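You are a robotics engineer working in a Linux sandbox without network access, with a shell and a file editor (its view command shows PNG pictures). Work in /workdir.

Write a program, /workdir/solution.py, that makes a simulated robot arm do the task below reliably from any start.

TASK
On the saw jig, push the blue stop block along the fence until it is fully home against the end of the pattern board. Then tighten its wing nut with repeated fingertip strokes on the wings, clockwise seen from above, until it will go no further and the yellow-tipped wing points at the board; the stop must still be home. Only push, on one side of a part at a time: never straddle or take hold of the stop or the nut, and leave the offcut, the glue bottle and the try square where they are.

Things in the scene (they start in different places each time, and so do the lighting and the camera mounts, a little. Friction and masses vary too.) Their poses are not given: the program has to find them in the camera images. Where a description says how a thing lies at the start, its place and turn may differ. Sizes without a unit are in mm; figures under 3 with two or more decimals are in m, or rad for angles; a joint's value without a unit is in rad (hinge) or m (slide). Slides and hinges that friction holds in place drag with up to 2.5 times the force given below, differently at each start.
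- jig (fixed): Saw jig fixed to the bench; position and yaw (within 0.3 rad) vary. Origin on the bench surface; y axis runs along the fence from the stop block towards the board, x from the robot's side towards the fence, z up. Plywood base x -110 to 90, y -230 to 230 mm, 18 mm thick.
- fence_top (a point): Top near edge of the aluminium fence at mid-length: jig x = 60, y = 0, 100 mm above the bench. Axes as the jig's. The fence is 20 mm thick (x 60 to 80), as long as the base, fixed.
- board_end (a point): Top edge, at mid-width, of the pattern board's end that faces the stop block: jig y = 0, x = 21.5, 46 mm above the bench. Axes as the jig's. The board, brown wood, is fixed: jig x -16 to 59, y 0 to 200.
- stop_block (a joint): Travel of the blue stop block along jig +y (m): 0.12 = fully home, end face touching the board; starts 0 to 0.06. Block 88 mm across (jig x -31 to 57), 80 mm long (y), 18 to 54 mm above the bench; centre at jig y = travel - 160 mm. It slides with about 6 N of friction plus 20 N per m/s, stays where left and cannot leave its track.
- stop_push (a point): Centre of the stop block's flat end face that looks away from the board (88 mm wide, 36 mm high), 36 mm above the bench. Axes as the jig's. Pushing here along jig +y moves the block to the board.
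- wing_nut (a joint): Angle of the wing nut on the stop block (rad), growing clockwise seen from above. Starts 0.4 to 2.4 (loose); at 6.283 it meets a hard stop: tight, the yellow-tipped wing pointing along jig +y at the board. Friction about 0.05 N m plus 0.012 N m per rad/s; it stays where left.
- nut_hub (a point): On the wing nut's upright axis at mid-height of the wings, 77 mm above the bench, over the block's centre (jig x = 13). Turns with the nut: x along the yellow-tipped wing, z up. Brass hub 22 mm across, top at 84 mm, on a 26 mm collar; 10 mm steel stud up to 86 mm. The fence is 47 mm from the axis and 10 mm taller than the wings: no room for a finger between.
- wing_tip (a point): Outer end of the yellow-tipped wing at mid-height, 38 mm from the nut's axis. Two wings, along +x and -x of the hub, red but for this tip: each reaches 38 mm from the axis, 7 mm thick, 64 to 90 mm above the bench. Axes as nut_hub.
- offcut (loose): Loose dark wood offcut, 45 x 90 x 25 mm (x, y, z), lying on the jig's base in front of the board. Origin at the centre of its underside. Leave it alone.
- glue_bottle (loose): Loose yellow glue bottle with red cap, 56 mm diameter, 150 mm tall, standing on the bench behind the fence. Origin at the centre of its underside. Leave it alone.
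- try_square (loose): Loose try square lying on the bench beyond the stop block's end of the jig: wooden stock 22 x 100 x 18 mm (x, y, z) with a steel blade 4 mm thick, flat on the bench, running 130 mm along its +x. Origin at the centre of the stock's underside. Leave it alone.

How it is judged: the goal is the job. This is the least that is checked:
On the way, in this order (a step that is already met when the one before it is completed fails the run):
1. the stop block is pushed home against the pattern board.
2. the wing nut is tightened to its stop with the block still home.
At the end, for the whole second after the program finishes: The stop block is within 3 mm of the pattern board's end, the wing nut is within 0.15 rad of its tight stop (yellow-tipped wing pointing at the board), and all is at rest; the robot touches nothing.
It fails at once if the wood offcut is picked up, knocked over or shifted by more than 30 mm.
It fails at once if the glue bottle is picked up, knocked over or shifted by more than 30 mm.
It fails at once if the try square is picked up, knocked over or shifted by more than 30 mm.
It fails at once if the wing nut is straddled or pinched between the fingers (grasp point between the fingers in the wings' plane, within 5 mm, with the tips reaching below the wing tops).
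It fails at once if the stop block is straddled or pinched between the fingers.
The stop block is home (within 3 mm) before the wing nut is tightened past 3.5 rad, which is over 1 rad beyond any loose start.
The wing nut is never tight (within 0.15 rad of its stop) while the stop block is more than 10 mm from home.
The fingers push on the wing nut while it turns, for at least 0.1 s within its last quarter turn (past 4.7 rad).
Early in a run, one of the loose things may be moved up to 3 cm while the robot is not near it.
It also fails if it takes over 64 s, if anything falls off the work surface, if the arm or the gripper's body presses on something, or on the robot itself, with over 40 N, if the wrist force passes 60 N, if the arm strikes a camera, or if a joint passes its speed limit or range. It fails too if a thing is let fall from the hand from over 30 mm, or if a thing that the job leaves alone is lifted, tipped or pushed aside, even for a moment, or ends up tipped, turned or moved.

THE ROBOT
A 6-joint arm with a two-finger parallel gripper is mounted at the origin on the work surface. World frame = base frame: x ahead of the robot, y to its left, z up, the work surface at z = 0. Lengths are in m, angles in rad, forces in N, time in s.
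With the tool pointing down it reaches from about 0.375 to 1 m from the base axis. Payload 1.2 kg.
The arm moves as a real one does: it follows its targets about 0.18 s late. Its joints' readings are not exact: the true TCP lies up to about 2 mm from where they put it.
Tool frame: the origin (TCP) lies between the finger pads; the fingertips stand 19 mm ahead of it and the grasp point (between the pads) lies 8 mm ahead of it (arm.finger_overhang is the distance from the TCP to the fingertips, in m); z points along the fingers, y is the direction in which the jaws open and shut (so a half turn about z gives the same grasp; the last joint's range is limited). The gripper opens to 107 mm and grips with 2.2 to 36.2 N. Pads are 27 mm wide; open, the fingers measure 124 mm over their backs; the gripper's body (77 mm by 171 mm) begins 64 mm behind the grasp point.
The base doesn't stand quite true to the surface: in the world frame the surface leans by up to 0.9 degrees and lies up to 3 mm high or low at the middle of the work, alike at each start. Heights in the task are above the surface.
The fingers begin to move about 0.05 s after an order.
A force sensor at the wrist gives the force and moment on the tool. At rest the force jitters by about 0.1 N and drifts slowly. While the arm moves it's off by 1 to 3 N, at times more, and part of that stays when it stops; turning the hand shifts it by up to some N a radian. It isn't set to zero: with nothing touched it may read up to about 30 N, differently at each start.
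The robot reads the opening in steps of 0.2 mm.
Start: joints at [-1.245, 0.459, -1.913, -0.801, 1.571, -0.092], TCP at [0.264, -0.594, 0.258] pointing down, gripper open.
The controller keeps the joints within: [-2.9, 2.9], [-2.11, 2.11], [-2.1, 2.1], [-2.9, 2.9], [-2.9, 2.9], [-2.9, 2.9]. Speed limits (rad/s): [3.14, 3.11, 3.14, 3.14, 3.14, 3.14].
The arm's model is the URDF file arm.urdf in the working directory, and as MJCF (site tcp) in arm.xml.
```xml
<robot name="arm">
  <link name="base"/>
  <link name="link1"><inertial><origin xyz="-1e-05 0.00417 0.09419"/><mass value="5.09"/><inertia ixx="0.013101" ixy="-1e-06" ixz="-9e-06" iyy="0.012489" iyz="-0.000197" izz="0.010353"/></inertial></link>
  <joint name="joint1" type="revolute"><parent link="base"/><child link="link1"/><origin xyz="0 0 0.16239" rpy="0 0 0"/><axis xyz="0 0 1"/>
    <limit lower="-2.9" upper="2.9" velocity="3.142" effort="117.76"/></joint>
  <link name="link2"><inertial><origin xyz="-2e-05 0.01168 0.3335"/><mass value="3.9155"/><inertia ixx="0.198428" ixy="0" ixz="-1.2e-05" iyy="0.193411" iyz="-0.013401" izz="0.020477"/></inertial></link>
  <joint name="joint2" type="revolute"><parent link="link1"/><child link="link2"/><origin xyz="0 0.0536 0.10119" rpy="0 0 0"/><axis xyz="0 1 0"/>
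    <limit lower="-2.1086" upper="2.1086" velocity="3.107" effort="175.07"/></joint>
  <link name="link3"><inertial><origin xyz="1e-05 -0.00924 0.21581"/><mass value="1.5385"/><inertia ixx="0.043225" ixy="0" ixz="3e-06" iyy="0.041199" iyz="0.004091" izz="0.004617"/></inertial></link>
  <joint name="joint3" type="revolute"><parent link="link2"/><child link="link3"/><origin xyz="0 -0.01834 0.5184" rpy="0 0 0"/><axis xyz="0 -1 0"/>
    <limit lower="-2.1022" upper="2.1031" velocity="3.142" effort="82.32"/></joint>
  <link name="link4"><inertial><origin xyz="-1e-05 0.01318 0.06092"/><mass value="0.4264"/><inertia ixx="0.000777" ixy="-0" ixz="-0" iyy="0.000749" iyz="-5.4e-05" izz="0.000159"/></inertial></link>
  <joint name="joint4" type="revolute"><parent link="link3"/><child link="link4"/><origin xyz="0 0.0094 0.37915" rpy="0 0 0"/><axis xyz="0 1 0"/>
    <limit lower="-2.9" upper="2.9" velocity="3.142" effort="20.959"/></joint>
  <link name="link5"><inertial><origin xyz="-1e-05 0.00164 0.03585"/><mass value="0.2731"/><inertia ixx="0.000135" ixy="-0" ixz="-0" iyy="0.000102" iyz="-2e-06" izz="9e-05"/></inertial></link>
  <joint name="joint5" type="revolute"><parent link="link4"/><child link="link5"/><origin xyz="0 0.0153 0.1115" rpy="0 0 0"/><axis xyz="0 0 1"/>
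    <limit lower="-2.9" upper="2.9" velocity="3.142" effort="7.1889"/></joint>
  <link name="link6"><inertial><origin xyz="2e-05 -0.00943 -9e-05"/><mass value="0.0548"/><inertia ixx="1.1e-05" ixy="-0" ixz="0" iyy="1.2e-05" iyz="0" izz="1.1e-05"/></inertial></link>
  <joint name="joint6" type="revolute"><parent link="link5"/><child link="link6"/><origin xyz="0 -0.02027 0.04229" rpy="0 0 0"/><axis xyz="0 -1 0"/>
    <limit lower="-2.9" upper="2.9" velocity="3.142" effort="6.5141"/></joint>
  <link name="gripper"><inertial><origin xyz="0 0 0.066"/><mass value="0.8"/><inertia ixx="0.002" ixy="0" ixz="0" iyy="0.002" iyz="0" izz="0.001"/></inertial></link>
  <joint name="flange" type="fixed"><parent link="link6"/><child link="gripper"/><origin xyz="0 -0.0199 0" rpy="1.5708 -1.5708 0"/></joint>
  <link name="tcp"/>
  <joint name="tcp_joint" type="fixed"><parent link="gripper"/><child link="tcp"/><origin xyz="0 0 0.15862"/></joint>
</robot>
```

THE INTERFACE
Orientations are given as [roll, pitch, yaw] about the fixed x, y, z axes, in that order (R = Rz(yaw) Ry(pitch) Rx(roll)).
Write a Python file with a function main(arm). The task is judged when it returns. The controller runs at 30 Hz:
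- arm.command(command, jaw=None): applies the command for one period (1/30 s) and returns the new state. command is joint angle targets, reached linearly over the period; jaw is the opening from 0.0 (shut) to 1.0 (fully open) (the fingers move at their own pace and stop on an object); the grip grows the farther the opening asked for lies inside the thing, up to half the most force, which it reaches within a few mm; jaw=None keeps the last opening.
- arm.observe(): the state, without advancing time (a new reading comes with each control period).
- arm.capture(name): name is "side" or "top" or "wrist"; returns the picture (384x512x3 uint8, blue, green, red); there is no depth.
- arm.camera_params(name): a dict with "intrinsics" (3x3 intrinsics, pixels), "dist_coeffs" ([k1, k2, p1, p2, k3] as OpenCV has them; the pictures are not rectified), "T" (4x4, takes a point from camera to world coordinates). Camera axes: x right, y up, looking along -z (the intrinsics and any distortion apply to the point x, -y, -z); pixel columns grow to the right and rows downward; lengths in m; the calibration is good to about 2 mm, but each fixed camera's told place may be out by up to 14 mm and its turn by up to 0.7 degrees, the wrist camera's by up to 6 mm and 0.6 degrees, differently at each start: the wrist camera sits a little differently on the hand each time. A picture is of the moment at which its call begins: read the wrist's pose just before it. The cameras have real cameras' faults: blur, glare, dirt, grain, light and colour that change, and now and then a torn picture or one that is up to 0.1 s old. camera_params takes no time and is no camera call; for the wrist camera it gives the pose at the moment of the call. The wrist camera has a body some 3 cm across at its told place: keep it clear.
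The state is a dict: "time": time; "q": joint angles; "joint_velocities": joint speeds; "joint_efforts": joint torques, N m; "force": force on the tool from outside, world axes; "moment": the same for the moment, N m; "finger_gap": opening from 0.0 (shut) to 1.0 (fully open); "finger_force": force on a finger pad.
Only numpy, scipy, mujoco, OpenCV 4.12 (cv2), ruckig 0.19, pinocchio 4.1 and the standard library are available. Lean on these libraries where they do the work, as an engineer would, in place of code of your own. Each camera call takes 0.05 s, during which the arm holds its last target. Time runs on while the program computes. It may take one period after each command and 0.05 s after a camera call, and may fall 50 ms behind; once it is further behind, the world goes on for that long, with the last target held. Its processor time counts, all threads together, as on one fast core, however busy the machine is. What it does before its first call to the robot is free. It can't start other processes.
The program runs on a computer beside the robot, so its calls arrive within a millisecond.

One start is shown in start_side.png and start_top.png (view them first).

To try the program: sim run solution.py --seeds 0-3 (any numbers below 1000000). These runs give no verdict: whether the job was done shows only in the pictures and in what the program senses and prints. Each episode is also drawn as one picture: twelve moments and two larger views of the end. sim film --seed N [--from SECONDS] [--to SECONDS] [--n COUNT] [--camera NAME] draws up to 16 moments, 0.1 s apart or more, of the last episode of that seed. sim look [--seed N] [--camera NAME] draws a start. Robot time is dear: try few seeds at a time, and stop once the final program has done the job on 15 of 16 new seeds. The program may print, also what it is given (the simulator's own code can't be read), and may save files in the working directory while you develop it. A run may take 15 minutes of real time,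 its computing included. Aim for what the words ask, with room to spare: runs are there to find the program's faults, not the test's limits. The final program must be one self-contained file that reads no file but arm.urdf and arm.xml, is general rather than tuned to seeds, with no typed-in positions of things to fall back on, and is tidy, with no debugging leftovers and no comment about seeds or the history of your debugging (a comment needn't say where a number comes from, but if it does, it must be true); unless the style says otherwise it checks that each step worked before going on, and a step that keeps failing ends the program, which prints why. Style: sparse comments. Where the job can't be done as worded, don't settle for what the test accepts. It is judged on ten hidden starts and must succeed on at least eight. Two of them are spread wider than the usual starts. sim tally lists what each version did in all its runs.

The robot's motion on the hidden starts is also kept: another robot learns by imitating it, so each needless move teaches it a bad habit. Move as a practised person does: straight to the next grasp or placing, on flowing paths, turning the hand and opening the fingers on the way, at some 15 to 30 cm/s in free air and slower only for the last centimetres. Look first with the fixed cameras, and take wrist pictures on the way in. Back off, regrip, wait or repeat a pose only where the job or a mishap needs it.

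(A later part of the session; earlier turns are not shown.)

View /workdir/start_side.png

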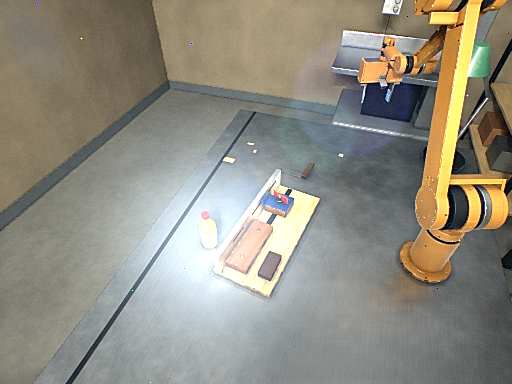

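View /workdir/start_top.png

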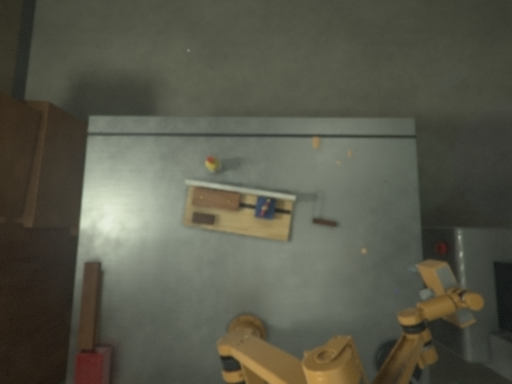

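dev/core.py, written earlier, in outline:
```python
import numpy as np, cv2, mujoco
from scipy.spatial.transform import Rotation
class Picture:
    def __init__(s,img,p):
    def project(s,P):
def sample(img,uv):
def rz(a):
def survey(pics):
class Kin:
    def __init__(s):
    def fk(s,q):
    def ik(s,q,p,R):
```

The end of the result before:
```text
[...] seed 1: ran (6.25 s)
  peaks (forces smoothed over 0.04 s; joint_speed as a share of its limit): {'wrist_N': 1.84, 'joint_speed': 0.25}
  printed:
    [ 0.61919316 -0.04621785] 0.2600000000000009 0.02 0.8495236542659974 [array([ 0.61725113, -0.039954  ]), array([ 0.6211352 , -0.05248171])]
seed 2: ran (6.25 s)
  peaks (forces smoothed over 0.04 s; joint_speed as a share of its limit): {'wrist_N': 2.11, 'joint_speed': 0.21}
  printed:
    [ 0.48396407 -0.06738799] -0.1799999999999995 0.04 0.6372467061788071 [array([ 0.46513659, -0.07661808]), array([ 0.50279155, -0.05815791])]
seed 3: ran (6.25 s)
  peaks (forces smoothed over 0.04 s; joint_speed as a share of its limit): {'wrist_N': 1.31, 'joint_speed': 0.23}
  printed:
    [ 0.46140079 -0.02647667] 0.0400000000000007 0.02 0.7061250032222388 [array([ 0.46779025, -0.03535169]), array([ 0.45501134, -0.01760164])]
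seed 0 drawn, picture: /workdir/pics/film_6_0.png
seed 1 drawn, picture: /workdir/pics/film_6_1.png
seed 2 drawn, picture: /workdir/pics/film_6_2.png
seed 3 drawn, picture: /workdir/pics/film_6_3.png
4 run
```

```bash
cd /workdir; cat > dev/c.py <<'E'
import sys,pickle,glob,time;sys.path.insert(0,'dev')
from core import *
rows=[]
for f in sorted(glob.glob('dev/p1*')):
    d=pickle.load(open(f,'rb'));print(f,d['coarse'])
    rows.append(np.hstack([d['wrist'][0]]+[w[0] for w in d['w']]))
cv2.imwrite('dev/v.png',np.vstack(rows))
np.set_printoptions(precision=4,suppress=True,linewidth=150)
for l in d['log'][::3]: print(round(l[0],2),l[1][:3],l[2],l[3].round(1),round(l[4],2))
E
python3 dev/c.py
```

View /workdir/dev/v.png

View /workdir/pics/film_6_0.png

```text
dev/p1_1799214817740.pkl (array([ 0.41613242, -0.1522699 ]), np.float64(-0.21999999999999953), np.float64(0.04))
dev/p1_1799214817757.pkl (array([ 0.46140079, -0.02647667]), np.float64(0.0400000000000007), np.float64(0.02))
dev/p1_1799214817885.pkl (array([ 0.61919316, -0.04621785]), np.float64(0.2600000000000009), np.float64(0.02))
dev/p1_1799214818481.pkl (array([ 0.48396407, -0.06738799]), np.float64(-0.1799999999999995), np.float64(0.04))
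0.18 [ 0.2636 -0.5938  0.2569] [ 0.2636 -0.5938  0.2568] [ -0.5  -3.4 -12.5] 1.0
0.28 [ 0.2639 -0.5932  0.2568] [ 0.2636 -0.5939  0.2569] [ -0.6  -3.2 -12.9] 0.91
0.38 [ 0.2651 -0.5906  0.2565] [ 0.2636 -0.5936  0.2566] [ -0.7  -3.5 -12.6] 0.72
0.48 [ 0.2676 -0.5851  0.2559] [ 0.2641 -0.5921  0.2559] [ -0.3  -3.4 -12.8] 0.53
0.58 [ 0.2718 -0.5759  0.255 ] [ 0.2659 -0.5882  0.2555] [ -0.1  -3.5 -12.5] 0.33
0.68 [ 0.2778 -0.5627  0.2536] [ 0.2692 -0.5813  0.255 ] [ -0.2  -3.4 -12.3] 0.14
0.78 [ 0.2858 -0.5454  0.2517] [ 0.2741 -0.5707  0.2541] [ -0.7  -4.1 -12.3] 0.02
0.88 [ 0.2956 -0.5239  0.2495] [ 0.281  -0.5561  0.2527] [  0.4  -3.9 -12.1] 0.0
0.98 [ 0.307  -0.4988  0.2468] [ 0.2896 -0.5376  0.2509] [ -1.   -3.3 -11.6] 0.0
1.08 [ 0.32   -0.4705  0.2438] [ 0.3001 -0.5154  0.2487] [ -0.3  -3.5 -13.4] 0.0
1.18 [ 0.3341 -0.4396  0.2405] [ 0.3156 -0.4966  0.2521] [ -1.5  -3.4 -14. ] 0.0
1.28 [ 0.3491 -0.4069  0.2371] [ 0.3383 -0.4839  0.2639] [ -0.6  -4.1 -13. ] 0.0
1.38 [ 0.3645 -0.3732  0.2335] [ 0.3653 -0.4705  0.2783] [ -0.4  -3.5 -13.8] 0.0
1.48 [ 0.38   -0.3393  0.2299] [ 0.3943 -0.4526  0.2914] [  0.5  -3.  -13.7] 0.0
1.58 [ 0.3951 -0.3061  0.2264] [ 0.4243 -0.4305  0.3027] [ -0.5  -1.4 -12.4] 0.0
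1.68 [ 0.4096 -0.2746  0.2231] [ 0.4541 -0.4045  0.3117] [ -0.2  -2.7 -13. ] 0.0
1.78 [ 0.4229 -0.2453  0.22  ] [ 0.4823 -0.3756  0.3179] [  0.   -1.7 -13. ] 0.0
1.88 [ 0.4349 -0.219   0.2172] [ 0.508  -0.3451  0.3217] [  0.1  -2.  -11.5] 0.0
1.98 [ 0.4453 -0.1963  0.2148] [ 0.5302 -0.3144  0.3238] [ -1.2  -1.  -12.6] 0.0
2.08 [ 0.4539 -0.1776  0.2128] [ 0.5486 -0.2854  0.3235] [  0.1  -1.3 -12.5] 0.0
2.18 [ 0.4606 -0.163   0.2113] [ 0.5631 -0.2593  0.3218] [  0.3   0.4 -12.5] 0.0
2.28 [ 0.4654 -0.1525  0.2102] [ 0.574  -0.2373  0.3196] [  0.7  -1.5 -12.5] 0.0
2.38 [ 0.4684 -0.1458  0.2095] [ 0.5817 -0.2201  0.3173] [ -1.2  -1.2 -12.5] 0.0
2.48 [ 0.47   -0.1424  0.2091] [ 0.5868 -0.2081  0.3151] [ -0.6  -1.1 -12.4] 0.0
2.58 [ 0.4705 -0.1413  0.209 ] [ 0.5897 -0.2007  0.3133] [ -0.7  -1.1 -12.3] 0.0
2.68 [ 0.4705 -0.1412  0.209 ] [ 0.5911 -0.1971  0.3123] [ -1.   -1.2 -12.4] 0.0
2.78 [ 0.4705 -0.1412  0.209 ] [ 0.5917 -0.1957  0.3119] [ -0.5  -1.3 -12.6] 0.0
2.88 [ 0.4705 -0.1412  0.209 ] [ 0.5918 -0.1953  0.3118] [ -0.7  -1.2 -12.3] 0.0
3.03 [ 0.4705 -0.1412  0.2085] [ 0.5919 -0.195   0.3116] [ -0.7  -1.6 -12.4] 0.0
3.13 [ 0.4705 -0.1412  0.2026] [ 0.5922 -0.1949  0.3115] [ -0.8  -1.4 -12.2] 0.0
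3.23 [ 0.4705 -0.1412  0.189 ] [ 0.5943 -0.1957  0.3098] [ -0.9  -2.1 -11.9] 0.0
3.33 [ 0.4705 -0.1412  0.1709] [ 0.5996 -0.1979  0.3024] [ -0.5  -1.6 -11.5] 0.0
3.43 [ 0.4705 -0.1412  0.1537] [ 0.6074 -0.2013  0.2885] [ -0.9  -0.8 -11.8] 0.0
3.53 [ 0.4705 -0.1412  0.1426] [ 0.6155 -0.2049  0.2704] [  0.6  -1.  -12.2] 0.0
3.63 [ 0.4705 -0.1412  0.1391] [ 0.6216 -0.2075  0.2535] [ -0.6  -1.6 -12.7] 0.0
3.73 [ 0.4705 -0.1412  0.139 ] [ 0.6248 -0.2089  0.2431] [ -0.7  -1.7 -12.9] 0.0
3.83 [ 0.4705 -0.1412  0.139 ] [ 0.6262 -0.2096  0.2408] [ -0.9  -1.2 -12.3] 0.0
3.93 [ 0.4705 -0.1412  0.139 ] [ 0.6268 -0.2098  0.2416] [ -0.6  -1.2 -12.2] 0.0
4.08 [ 0.4705 -0.1395  0.1388] [ 0.627  -0.2099  0.242 ] [ -0.6  -1.6 -12.3] 0.0
4.18 [ 0.4702 -0.1315  0.138 ] [ 0.6275 -0.209   0.2421] [ -1.3  -1.6 -12. ] 0.0
4.28 [ 0.4696 -0.1181  0.1365] [ 0.6299 -0.204   0.2424] [ -0.4  -1.6 -12.2] 0.0
4.38 [ 0.4691 -0.1048  0.135 ] [ 0.6347 -0.1929  0.243 ] [ -1.4  -1.8 -12.4] 0.0
4.48 [ 0.4688 -0.0967  0.1342] [ 0.6405 -0.1782  0.2438] [ -1.4  -0.9 -11.7] 0.0
4.58 [ 0.4688 -0.0951  0.134 ] [ 0.6452 -0.1654  0.2442] [ -0.7  -0.8 -12.1] 0.0
4.68 [ 0.4688 -0.0951  0.134 ] [ 0.6476 -0.1586  0.2445] [ -0.8  -1.3 -12. ] 0.0
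4.78 [ 0.4688 -0.0951  0.134 ] [ 0.6483 -0.1566  0.2447] [ -0.6  -1.2 -12.3] 0.0
```

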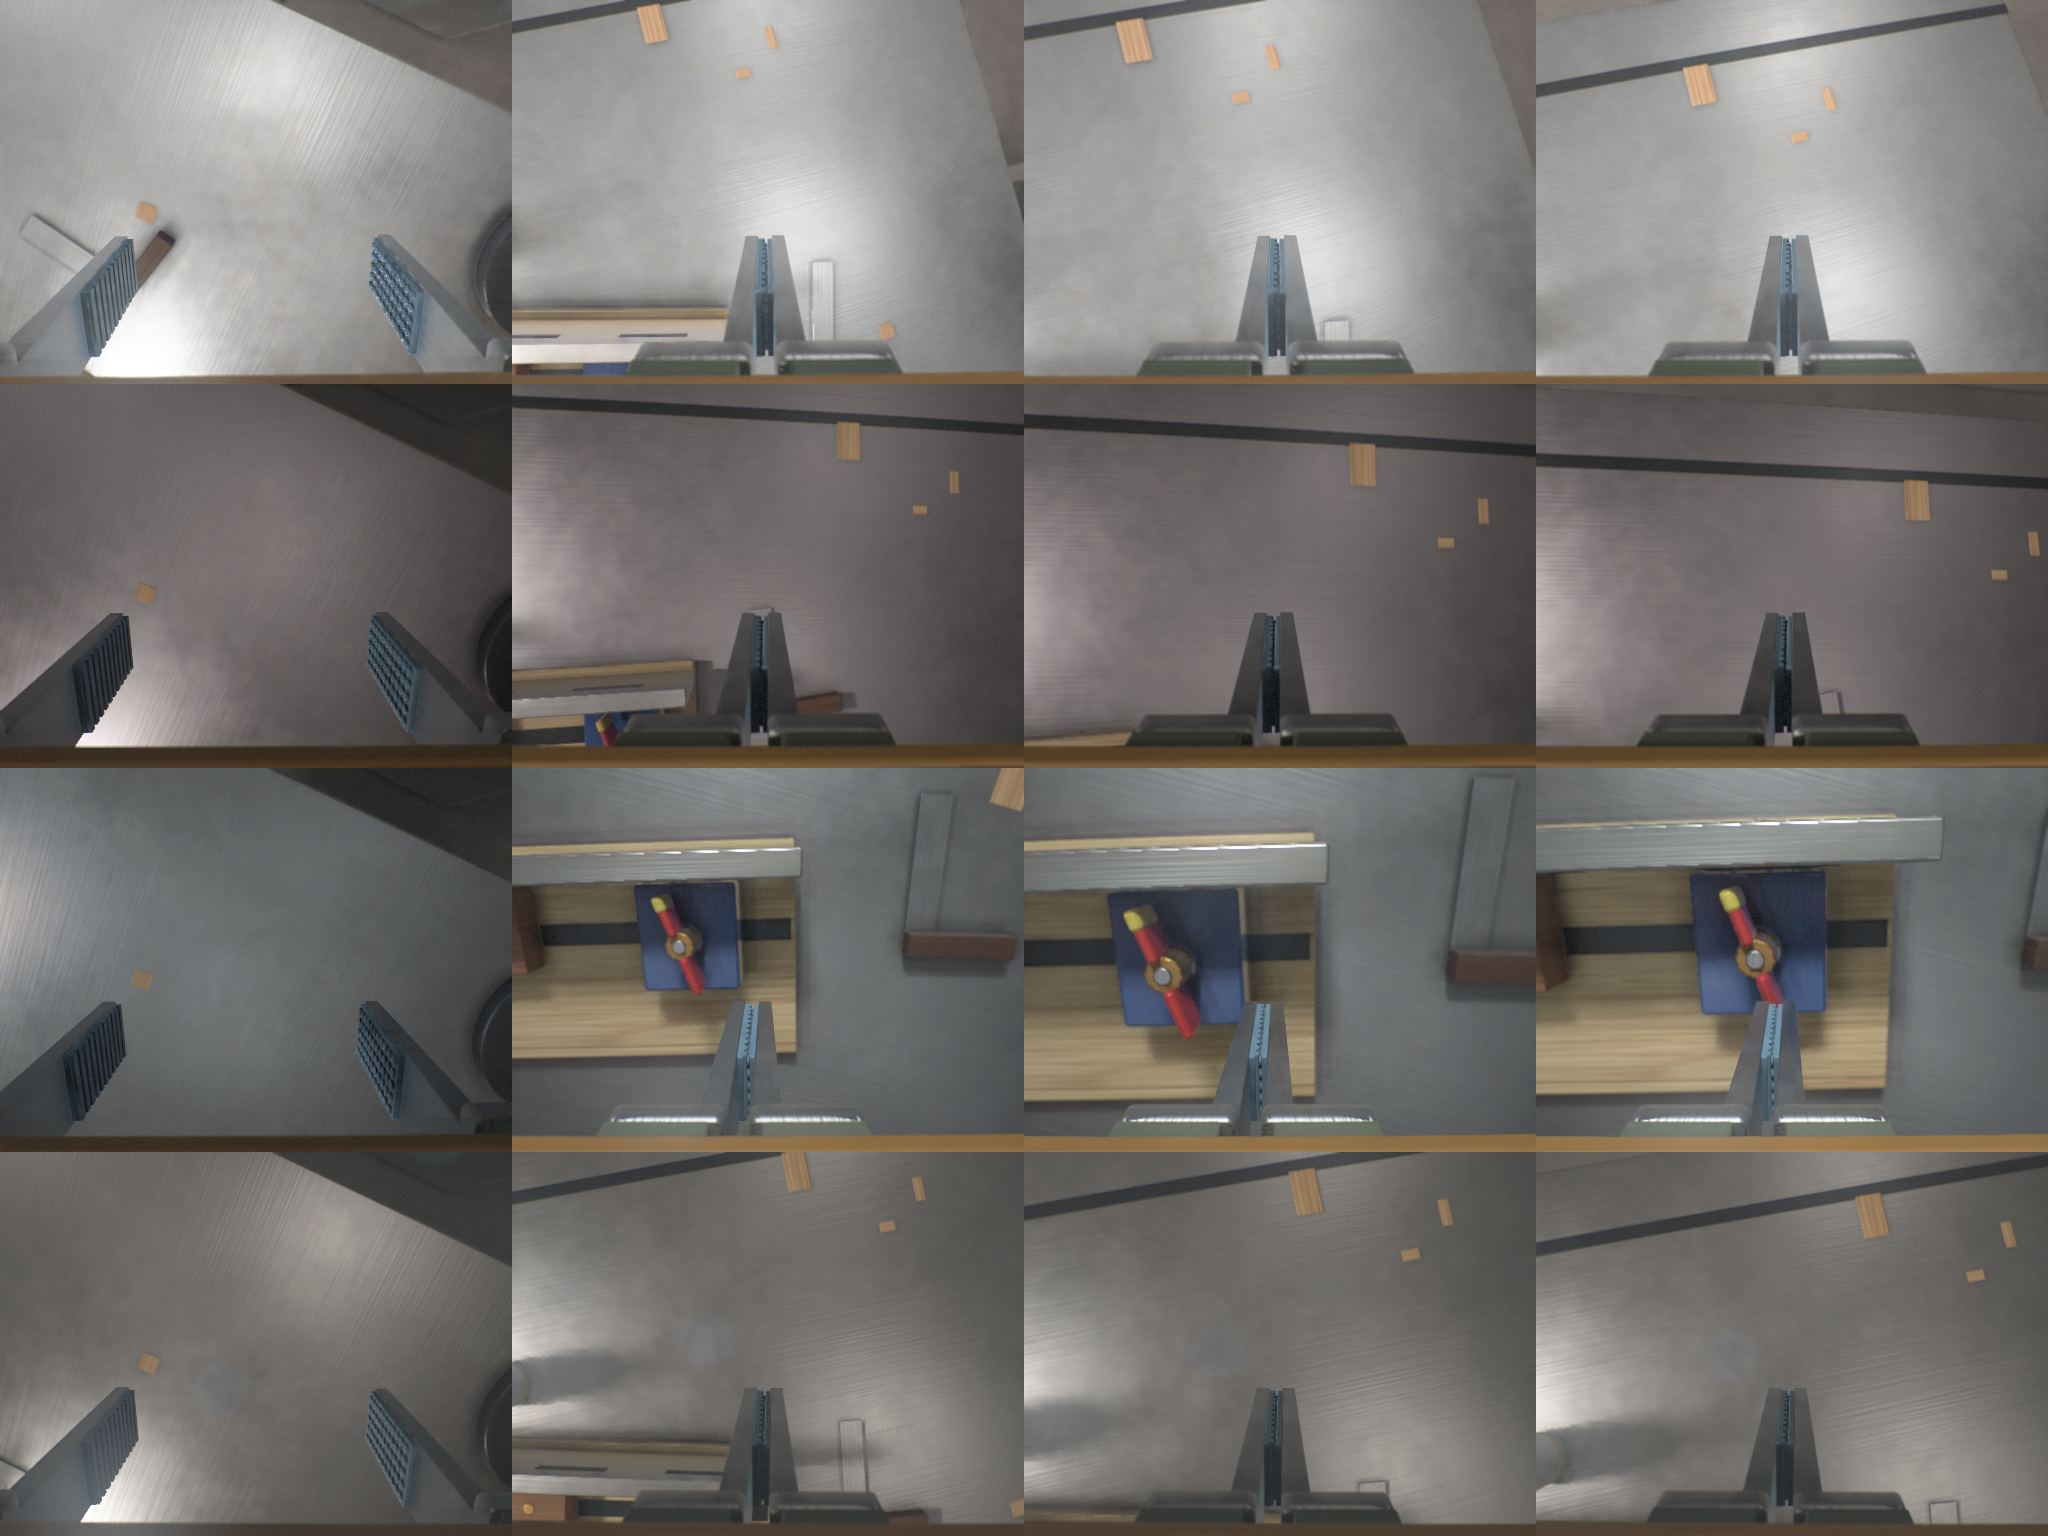

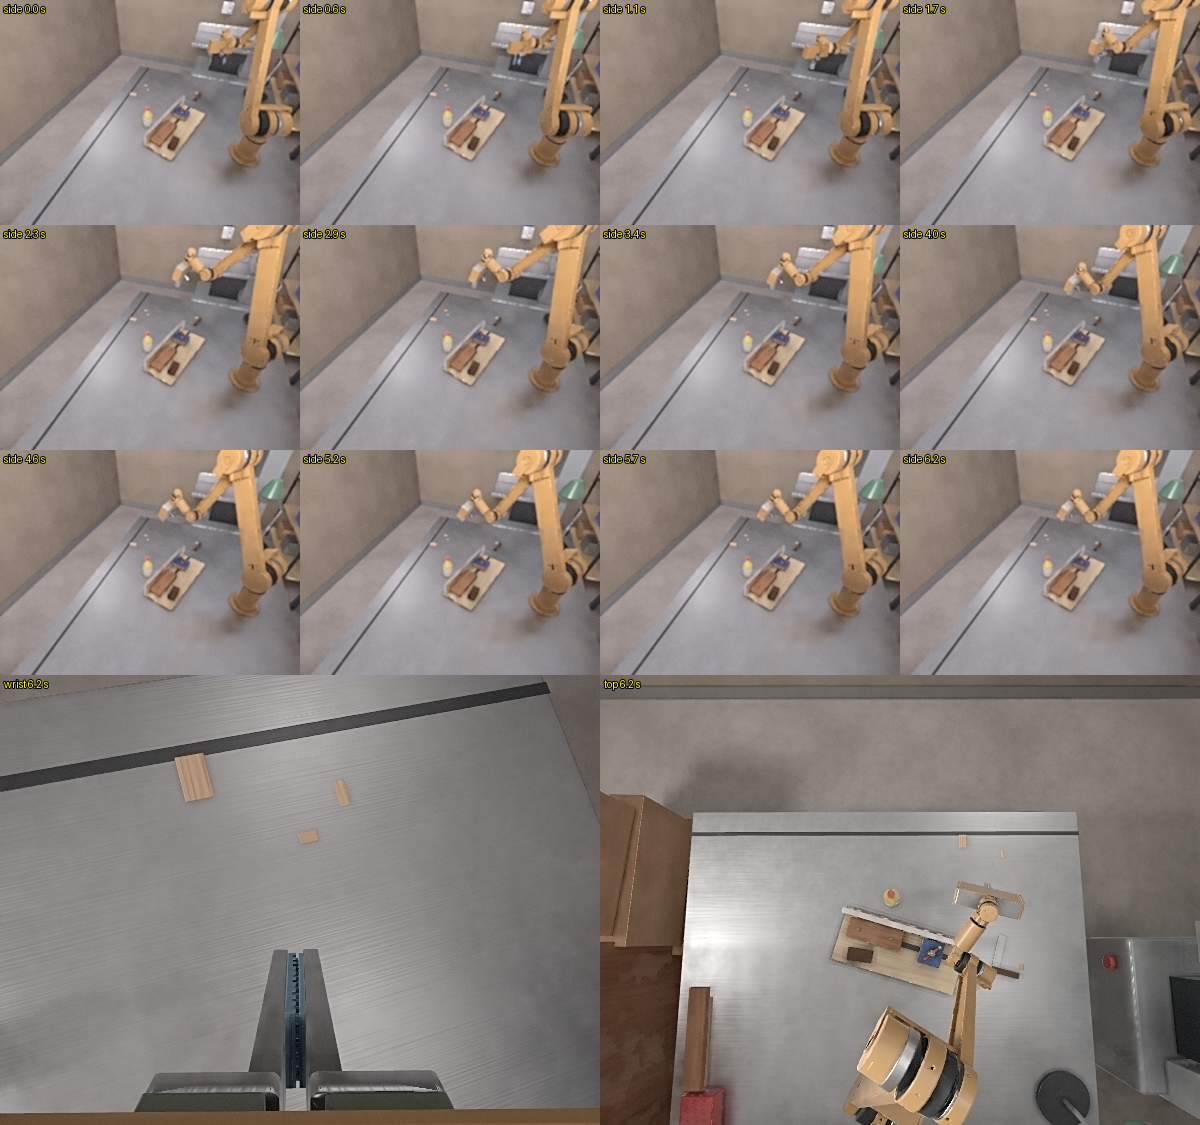

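```bash
cd /workdir; cat > dev/d.py <<'E'
import sys;sys.path.insert(0,'dev')
from core import *
np.set_printoptions(precision=3,suppress=True,linewidth=150)
K=Kin();q0=np.array([-1.245, 0.459, -1.913, -0.801, 1.571, -0.092])
def solve(p,yaw,flip):
    q=np.array([np.arctan2(p[1],p[0]),.9,-1.5,2.3 if flip else -.8,-1.57 if flip else 1.57,0])
    for _ in range(5): q=K.ik(q,np.array(p),down(yaw+np.pi*flip))
    return q,np.linalg.norm(K.fk(q)[0]-p)
for r in (.33,.38,.45,.55,.62,.65,.7,.73):
    for z in (.05,.22): print(r,z,solve([r,0,z],0,0)[0],*solve([r,0,z],0,1))
for p,yaw in (([.42,-.22,.22],-.22),([.62,-.1,.22],.26),([.45,0.0,.22],.3)):
    q1,_=solve(p,yaw,1);print(q1);L=0;pp=K.fk(q0)[0]
    for s in np.linspace(0,1,11):
        P,R=K.fk(q0+(q1-q0)*s); d=np.linalg.norm(P-pp);L+=d;pp=P
        low=min((P+R@[a,b,c])[2] for a in(-.04,.09) for b in(-.086,.086) for c in (-.06,-.15))
        print(round(s,1),P,R[:,2],R[:,0],round(d,3),round(low,3),K.d.xpos[4],K.d.xpos[6])
    print(L)
E
python3 dev/d.py
```

```text
0.33 0.05 [ -0.183 -29.241 -53.633 -22.821   1.571  -0.183] [-0.183  0.825 -2.056  1.831 -1.571 -0.183] 2.0917011876299247e-16
0.33 0.22 [-0.183 -6.18  -2.724  5.028  1.571 -0.183] [-0.183  0.497 -1.989  2.227 -1.571 -0.183] 1.2666855233177057e-16
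0.38 0.05 [-0.158 -3.934 -3.534  1.971  1.571 -0.158] [-0.158  0.858 -1.914  1.94  -1.571 -0.158] 8.652530055431962e-17
0.38 0.22 [-0.158  0.173 -2.613 -1.215  1.571 -0.158] [-0.158  0.563 -1.851  2.299 -1.571 -0.158] 3.003614126115792e-16
0.45 0.05 [-0.134  0.818 -2.553 -1.8    1.571 -0.134] [-0.134  0.919 -1.705  2.089 -1.571 -0.134] 2.961943677664933e-17
0.45 0.22 [-0.134  0.264 -2.451 -1.144  1.571 -0.134] [-0.134  0.661 -1.644  2.408 -1.571 -0.134] 2.783187274976969e-16
0.55 0.05 [-0.109  0.793 -2.286 -1.509  1.571 -0.109] [-0.109  1.033 -1.37   2.309 -1.571 -0.109] 1.2493324328933065e-16
0.55 0.22 [-0.109  0.389 -2.208 -1.027  1.571 -0.109] [-0.109  0.817 -1.307  2.588 -1.571 -0.109] 1.121534345116355e-16
0.62 0.05 [-0.097  0.817 -2.098 -1.344  1.571 -0.097] [-0.097  1.139 -1.089  2.484 -1.571 -0.097] 1.585437646867556e-16
0.62 0.22 [-0.097  0.478 -2.029 -0.935  1.571 -0.097] [-0.097  0.949 -1.02   2.744 -1.571 -0.097] 3.3709000952505517e-16
0.65 0.05 [-0.092  0.834 -2.015 -1.278  1.571 -0.092] [-0.092  1.195 -0.948  2.57  -1.571 -0.092] 7.212451098657224e-17
0.65 0.22 [-0.092  0.516 -1.948 -0.894  1.571 -0.092] [-0.092  1.016 -0.871  2.826 -1.571 -0.092] 1.5703441095934263e-16
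0.7 0.05 [-0.086  0.87  -1.872 -1.171  1.571 -0.086] [-0.086  1.314 -0.653  2.745 -1.571 -0.086] 1.6643036316002078e-17
0.7 0.22 [-0.086  0.583 -1.809 -0.821  1.571 -0.086] [-0.086  1.161 -0.545  3.006 -1.571 -0.086] 1.777805294641919e-16
0.73 0.05 [-0.082  0.895 -1.784 -1.108  1.571 -0.082] [-0.082  1.426 -0.384  2.903 -1.571 -0.082] 1.1741095272748616e-16
0.73 0.22 [-0.082  0.624 -1.722 -0.775  1.571 -0.082] [-0.082  1.331 -0.156  3.226 -1.571 -0.082] 1.122699410617867e-16
[-0.609  0.697 -1.568  2.448 -1.571 -0.389]
0.0 [ 0.264 -0.594  0.257] [ 0.  0. -1.] [ 0.406 -0.914 -0.   ] 0.0 0.317 [ 0.2   -0.453  0.456] [ 0.264 -0.594  0.436]
0.1 [ 0.225 -0.551  0.226] [-0.397  0.155 -0.905] [ 0.461 -0.819 -0.343] 0.066 0.228 [ 0.234 -0.452  0.453] [ 0.296 -0.579  0.387]
0.2 [ 0.19 -0.52  0.23] [-0.737  0.171 -0.655] [ 0.437 -0.619 -0.653] 0.047 0.178 [ 0.268 -0.449  0.45 ] [ 0.321 -0.551  0.347]
0.3 [ 0.174 -0.511  0.254] [-0.938  0.014 -0.345] [ 0.319 -0.348 -0.882] 0.03 0.168 [ 0.303 -0.443  0.447] [ 0.342 -0.514  0.316]
0.4 [ 0.186 -0.52   0.278] [-0.957 -0.275 -0.095] [ 0.116 -0.059 -0.992] 0.029 0.187 [ 0.338 -0.434  0.444] [ 0.357 -0.471  0.296]
0.5 [ 0.226 -0.532  0.286] [-0.8 -0.6  0. ] [-0.143  0.191 -0.971] 0.042 0.178 [ 0.373 -0.422  0.44 ] [ 0.369 -0.425  0.286]
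0.6 [ 0.282 -0.529  0.271] [-0.532 -0.841 -0.095] [-0.413  0.356 -0.838] 0.058 0.155 [ 0.407 -0.407  0.436] [ 0.377 -0.378  0.288]
0.7 [ 0.339 -0.494  0.239] [-0.249 -0.905 -0.345] [-0.651  0.421 -0.632] 0.074 0.143 [ 0.441 -0.39   0.432] [ 0.384 -0.333  0.301]
0.8 [ 0.384 -0.425  0.207] [-0.043 -0.755 -0.655] [-0.826  0.395 -0.402] 0.088 0.155 [ 0.474 -0.37   0.428] [ 0.391 -0.29   0.324]
0.9 [ 0.409 -0.328  0.196] [ 0.037 -0.425 -0.905] [-0.931  0.314 -0.186] 0.101 0.201 [ 0.506 -0.346  0.423] [ 0.402 -0.252  0.358]
1.0 [ 0.42 -0.22  0.22] [-0.  0. -1.] [-0.976  0.218  0.   ] 0.111 0.28 [ 0.537 -0.321  0.419] [ 0.42  -0.22   0.399]
0.6462643243237963
[-0.256  0.966 -0.982  2.765 -1.571 -0.516]
0.0 [ 0.264 -0.594  0.257] [ 0.  0. -1.] [ 0.406 -0.914 -0.   ] 0.0 0.317 [ 0.2   -0.453  0.456] [ 0.264 -0.594  0.436]
0.1 [ 0.252 -0.562  0.228] [-0.403  0.141 -0.905] [ 0.499 -0.795 -0.346] 0.045 0.23 [ 0.258 -0.463  0.455] [ 0.324 -0.587  0.389]
0.2 [ 0.246 -0.541  0.233] [-0.747  0.118 -0.655] [ 0.491 -0.566 -0.662] 0.023 0.182 [ 0.319 -0.464  0.454] [ 0.38  -0.562  0.35 ]
0.3 [ 0.262 -0.538  0.258] [-0.935 -0.085 -0.345] [ 0.355 -0.276 -0.893] 0.03 0.174 [ 0.383 -0.456  0.452] [ 0.429 -0.522  0.32 ]
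0.4 [ 0.308 -0.546  0.283] [-0.908 -0.407 -0.095] [ 0.103  0.004 -0.995] 0.054 0.196 [ 0.446 -0.439  0.449] [ 0.471 -0.473  0.301]
0.5 [ 0.384 -0.548  0.291] [-0.682 -0.731  0.   ] [-0.219  0.204 -0.954] 0.076 0.18 [ 0.509 -0.413  0.445] [ 0.506 -0.417  0.291]
0.6 [ 0.473 -0.523  0.276] [-0.343 -0.934 -0.095] [-0.539  0.279 -0.795] 0.094 0.159 [ 0.57  -0.378  0.441] [ 0.534 -0.356  0.293]
0.7 [ 0.554 -0.46   0.243] [-0.02  -0.938 -0.345] [-0.791  0.226 -0.569] 0.108 0.149 [ 0.627 -0.334  0.436] [ 0.557 -0.292  0.305]
0.8 [ 0.608 -0.359  0.211] [ 0.17  -0.737 -0.655] [-0.939  0.082 -0.335] 0.119 0.161 [ 0.679 -0.281  0.431] [ 0.578 -0.228  0.327]
0.9 [ 0.627 -0.234  0.198] [ 0.168 -0.392 -0.905] [-0.985 -0.098 -0.141] 0.128 0.205 [ 0.726 -0.221  0.425] [ 0.597 -0.164  0.359]
1.0 [ 0.62 -0.1   0.22] [ 0.  0. -1.] [-0.966 -0.257 -0.   ] 0.136 0.28 [ 0.765 -0.154  0.419] [ 0.62  -0.1    0.399]
0.8104417761771144
[-0.134  0.661 -1.644  2.408 -1.571 -0.434]
0.0 [ 0.264 -0.594  0.257] [ 0.  0. -1.] [ 0.406 -0.914 -0.   ] 0.0 0.317 [ 0.2   -0.453  0.456] [ 0.264 -0.594  0.436]
0.1 [ 0.249 -0.537  0.226] [-0.404  0.136 -0.905] [ 0.503 -0.793 -0.344] 0.066 0.227 [ 0.254 -0.438  0.453] [ 0.322 -0.562  0.387]
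0.2 [ 0.236 -0.495  0.229] [-0.749  0.1   -0.655] [ 0.498 -0.567 -0.656] 0.044 0.177 [ 0.307 -0.417  0.45 ] [ 0.37  -0.513  0.346]
0.3 [ 0.24  -0.475  0.254] [-0.931 -0.119 -0.345] [ 0.365 -0.286 -0.886] 0.032 0.168 [ 0.358 -0.389  0.447] [ 0.406 -0.453  0.315]
0.4 [ 0.274 -0.468  0.278] [-0.887 -0.451 -0.095] [ 0.117 -0.02  -0.993] 0.042 0.188 [ 0.406 -0.355  0.443] [ 0.432 -0.387  0.295]
0.5 [ 0.335 -0.456  0.286] [-0.636 -0.772  0.   ] [-0.201  0.165 -0.966] 0.062 0.176 [ 0.451 -0.314  0.439] [ 0.448 -0.318  0.286]
0.6 [ 0.407 -0.419  0.27 ] [-0.274 -0.957 -0.095] [-0.519  0.23  -0.823] 0.082 0.154 [ 0.492 -0.268  0.436] [ 0.455 -0.249  0.287]
0.7 [ 0.467 -0.348  0.239] [ 0.06  -0.936 -0.345] [-0.772  0.175 -0.61 ] 0.098 0.143 [ 0.528 -0.216  0.432] [ 0.456 -0.181  0.3  ]
0.8 [ 0.495 -0.245  0.207] [ 0.241 -0.717 -0.655] [-0.925  0.035 -0.379] 0.112 0.156 [ 0.559 -0.16   0.428] [ 0.452 -0.117  0.324]
0.9 [ 0.487 -0.123  0.196] [ 0.21  -0.371 -0.905] [-0.976 -0.138 -0.17 ] 0.123 0.201 [ 0.583 -0.1    0.423] [ 0.449 -0.057  0.357]
1.0 [0.45 0.   0.22] [-0.  0. -1.] [-0.955 -0.296  0.   ] 0.131 0.28 [ 0.6   -0.036  0.419] [ 0.45  -0.     0.399]
0.7927798016213613
```

```bash
cd /workdir; cat > dev/e.py <<'E'
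import sys,pickle,glob,time;sys.path.insert(0,'dev')
from core import *
d=pickle.load(open('dev/p1_1799214817885.pkl','rb'));c,yaw,tr=d['coarse']
out=[]
for img,p,q in d['w'][1:]:
    P=Picture(img,p)
    X,Y=np.meshgrid(np.arange(.1,-.14,-.0005),np.arange(.15,-.13,-.0005),indexing='ij')
    for z in (.018,.054):
        out.append(sample(img,P.project(np.dstack([X,Y,0*X+z])@rz(yaw).T+np.r_[c,0])))
cv2.imwrite('dev/v.png',np.vstack([np.hstack(out[:2]),np.hstack(out[2:])]))
cv2.imwrite('dev/v2.png',np.hstack([cv2.resize(d['w'][1][0][100:384,60:320],None,fx=3.5,fy=3.5,interpolation=cv2.INTER_CUBIC),cv2.resize(d['wrist'][0][100:384,0:260],None,fx=3.5,fy=3.5,interpolation=cv2.INTER_CUBIC)]))
E
python3 dev/e.py
```

View /workdir/dev/v.png

View /workdir/dev/v2.png

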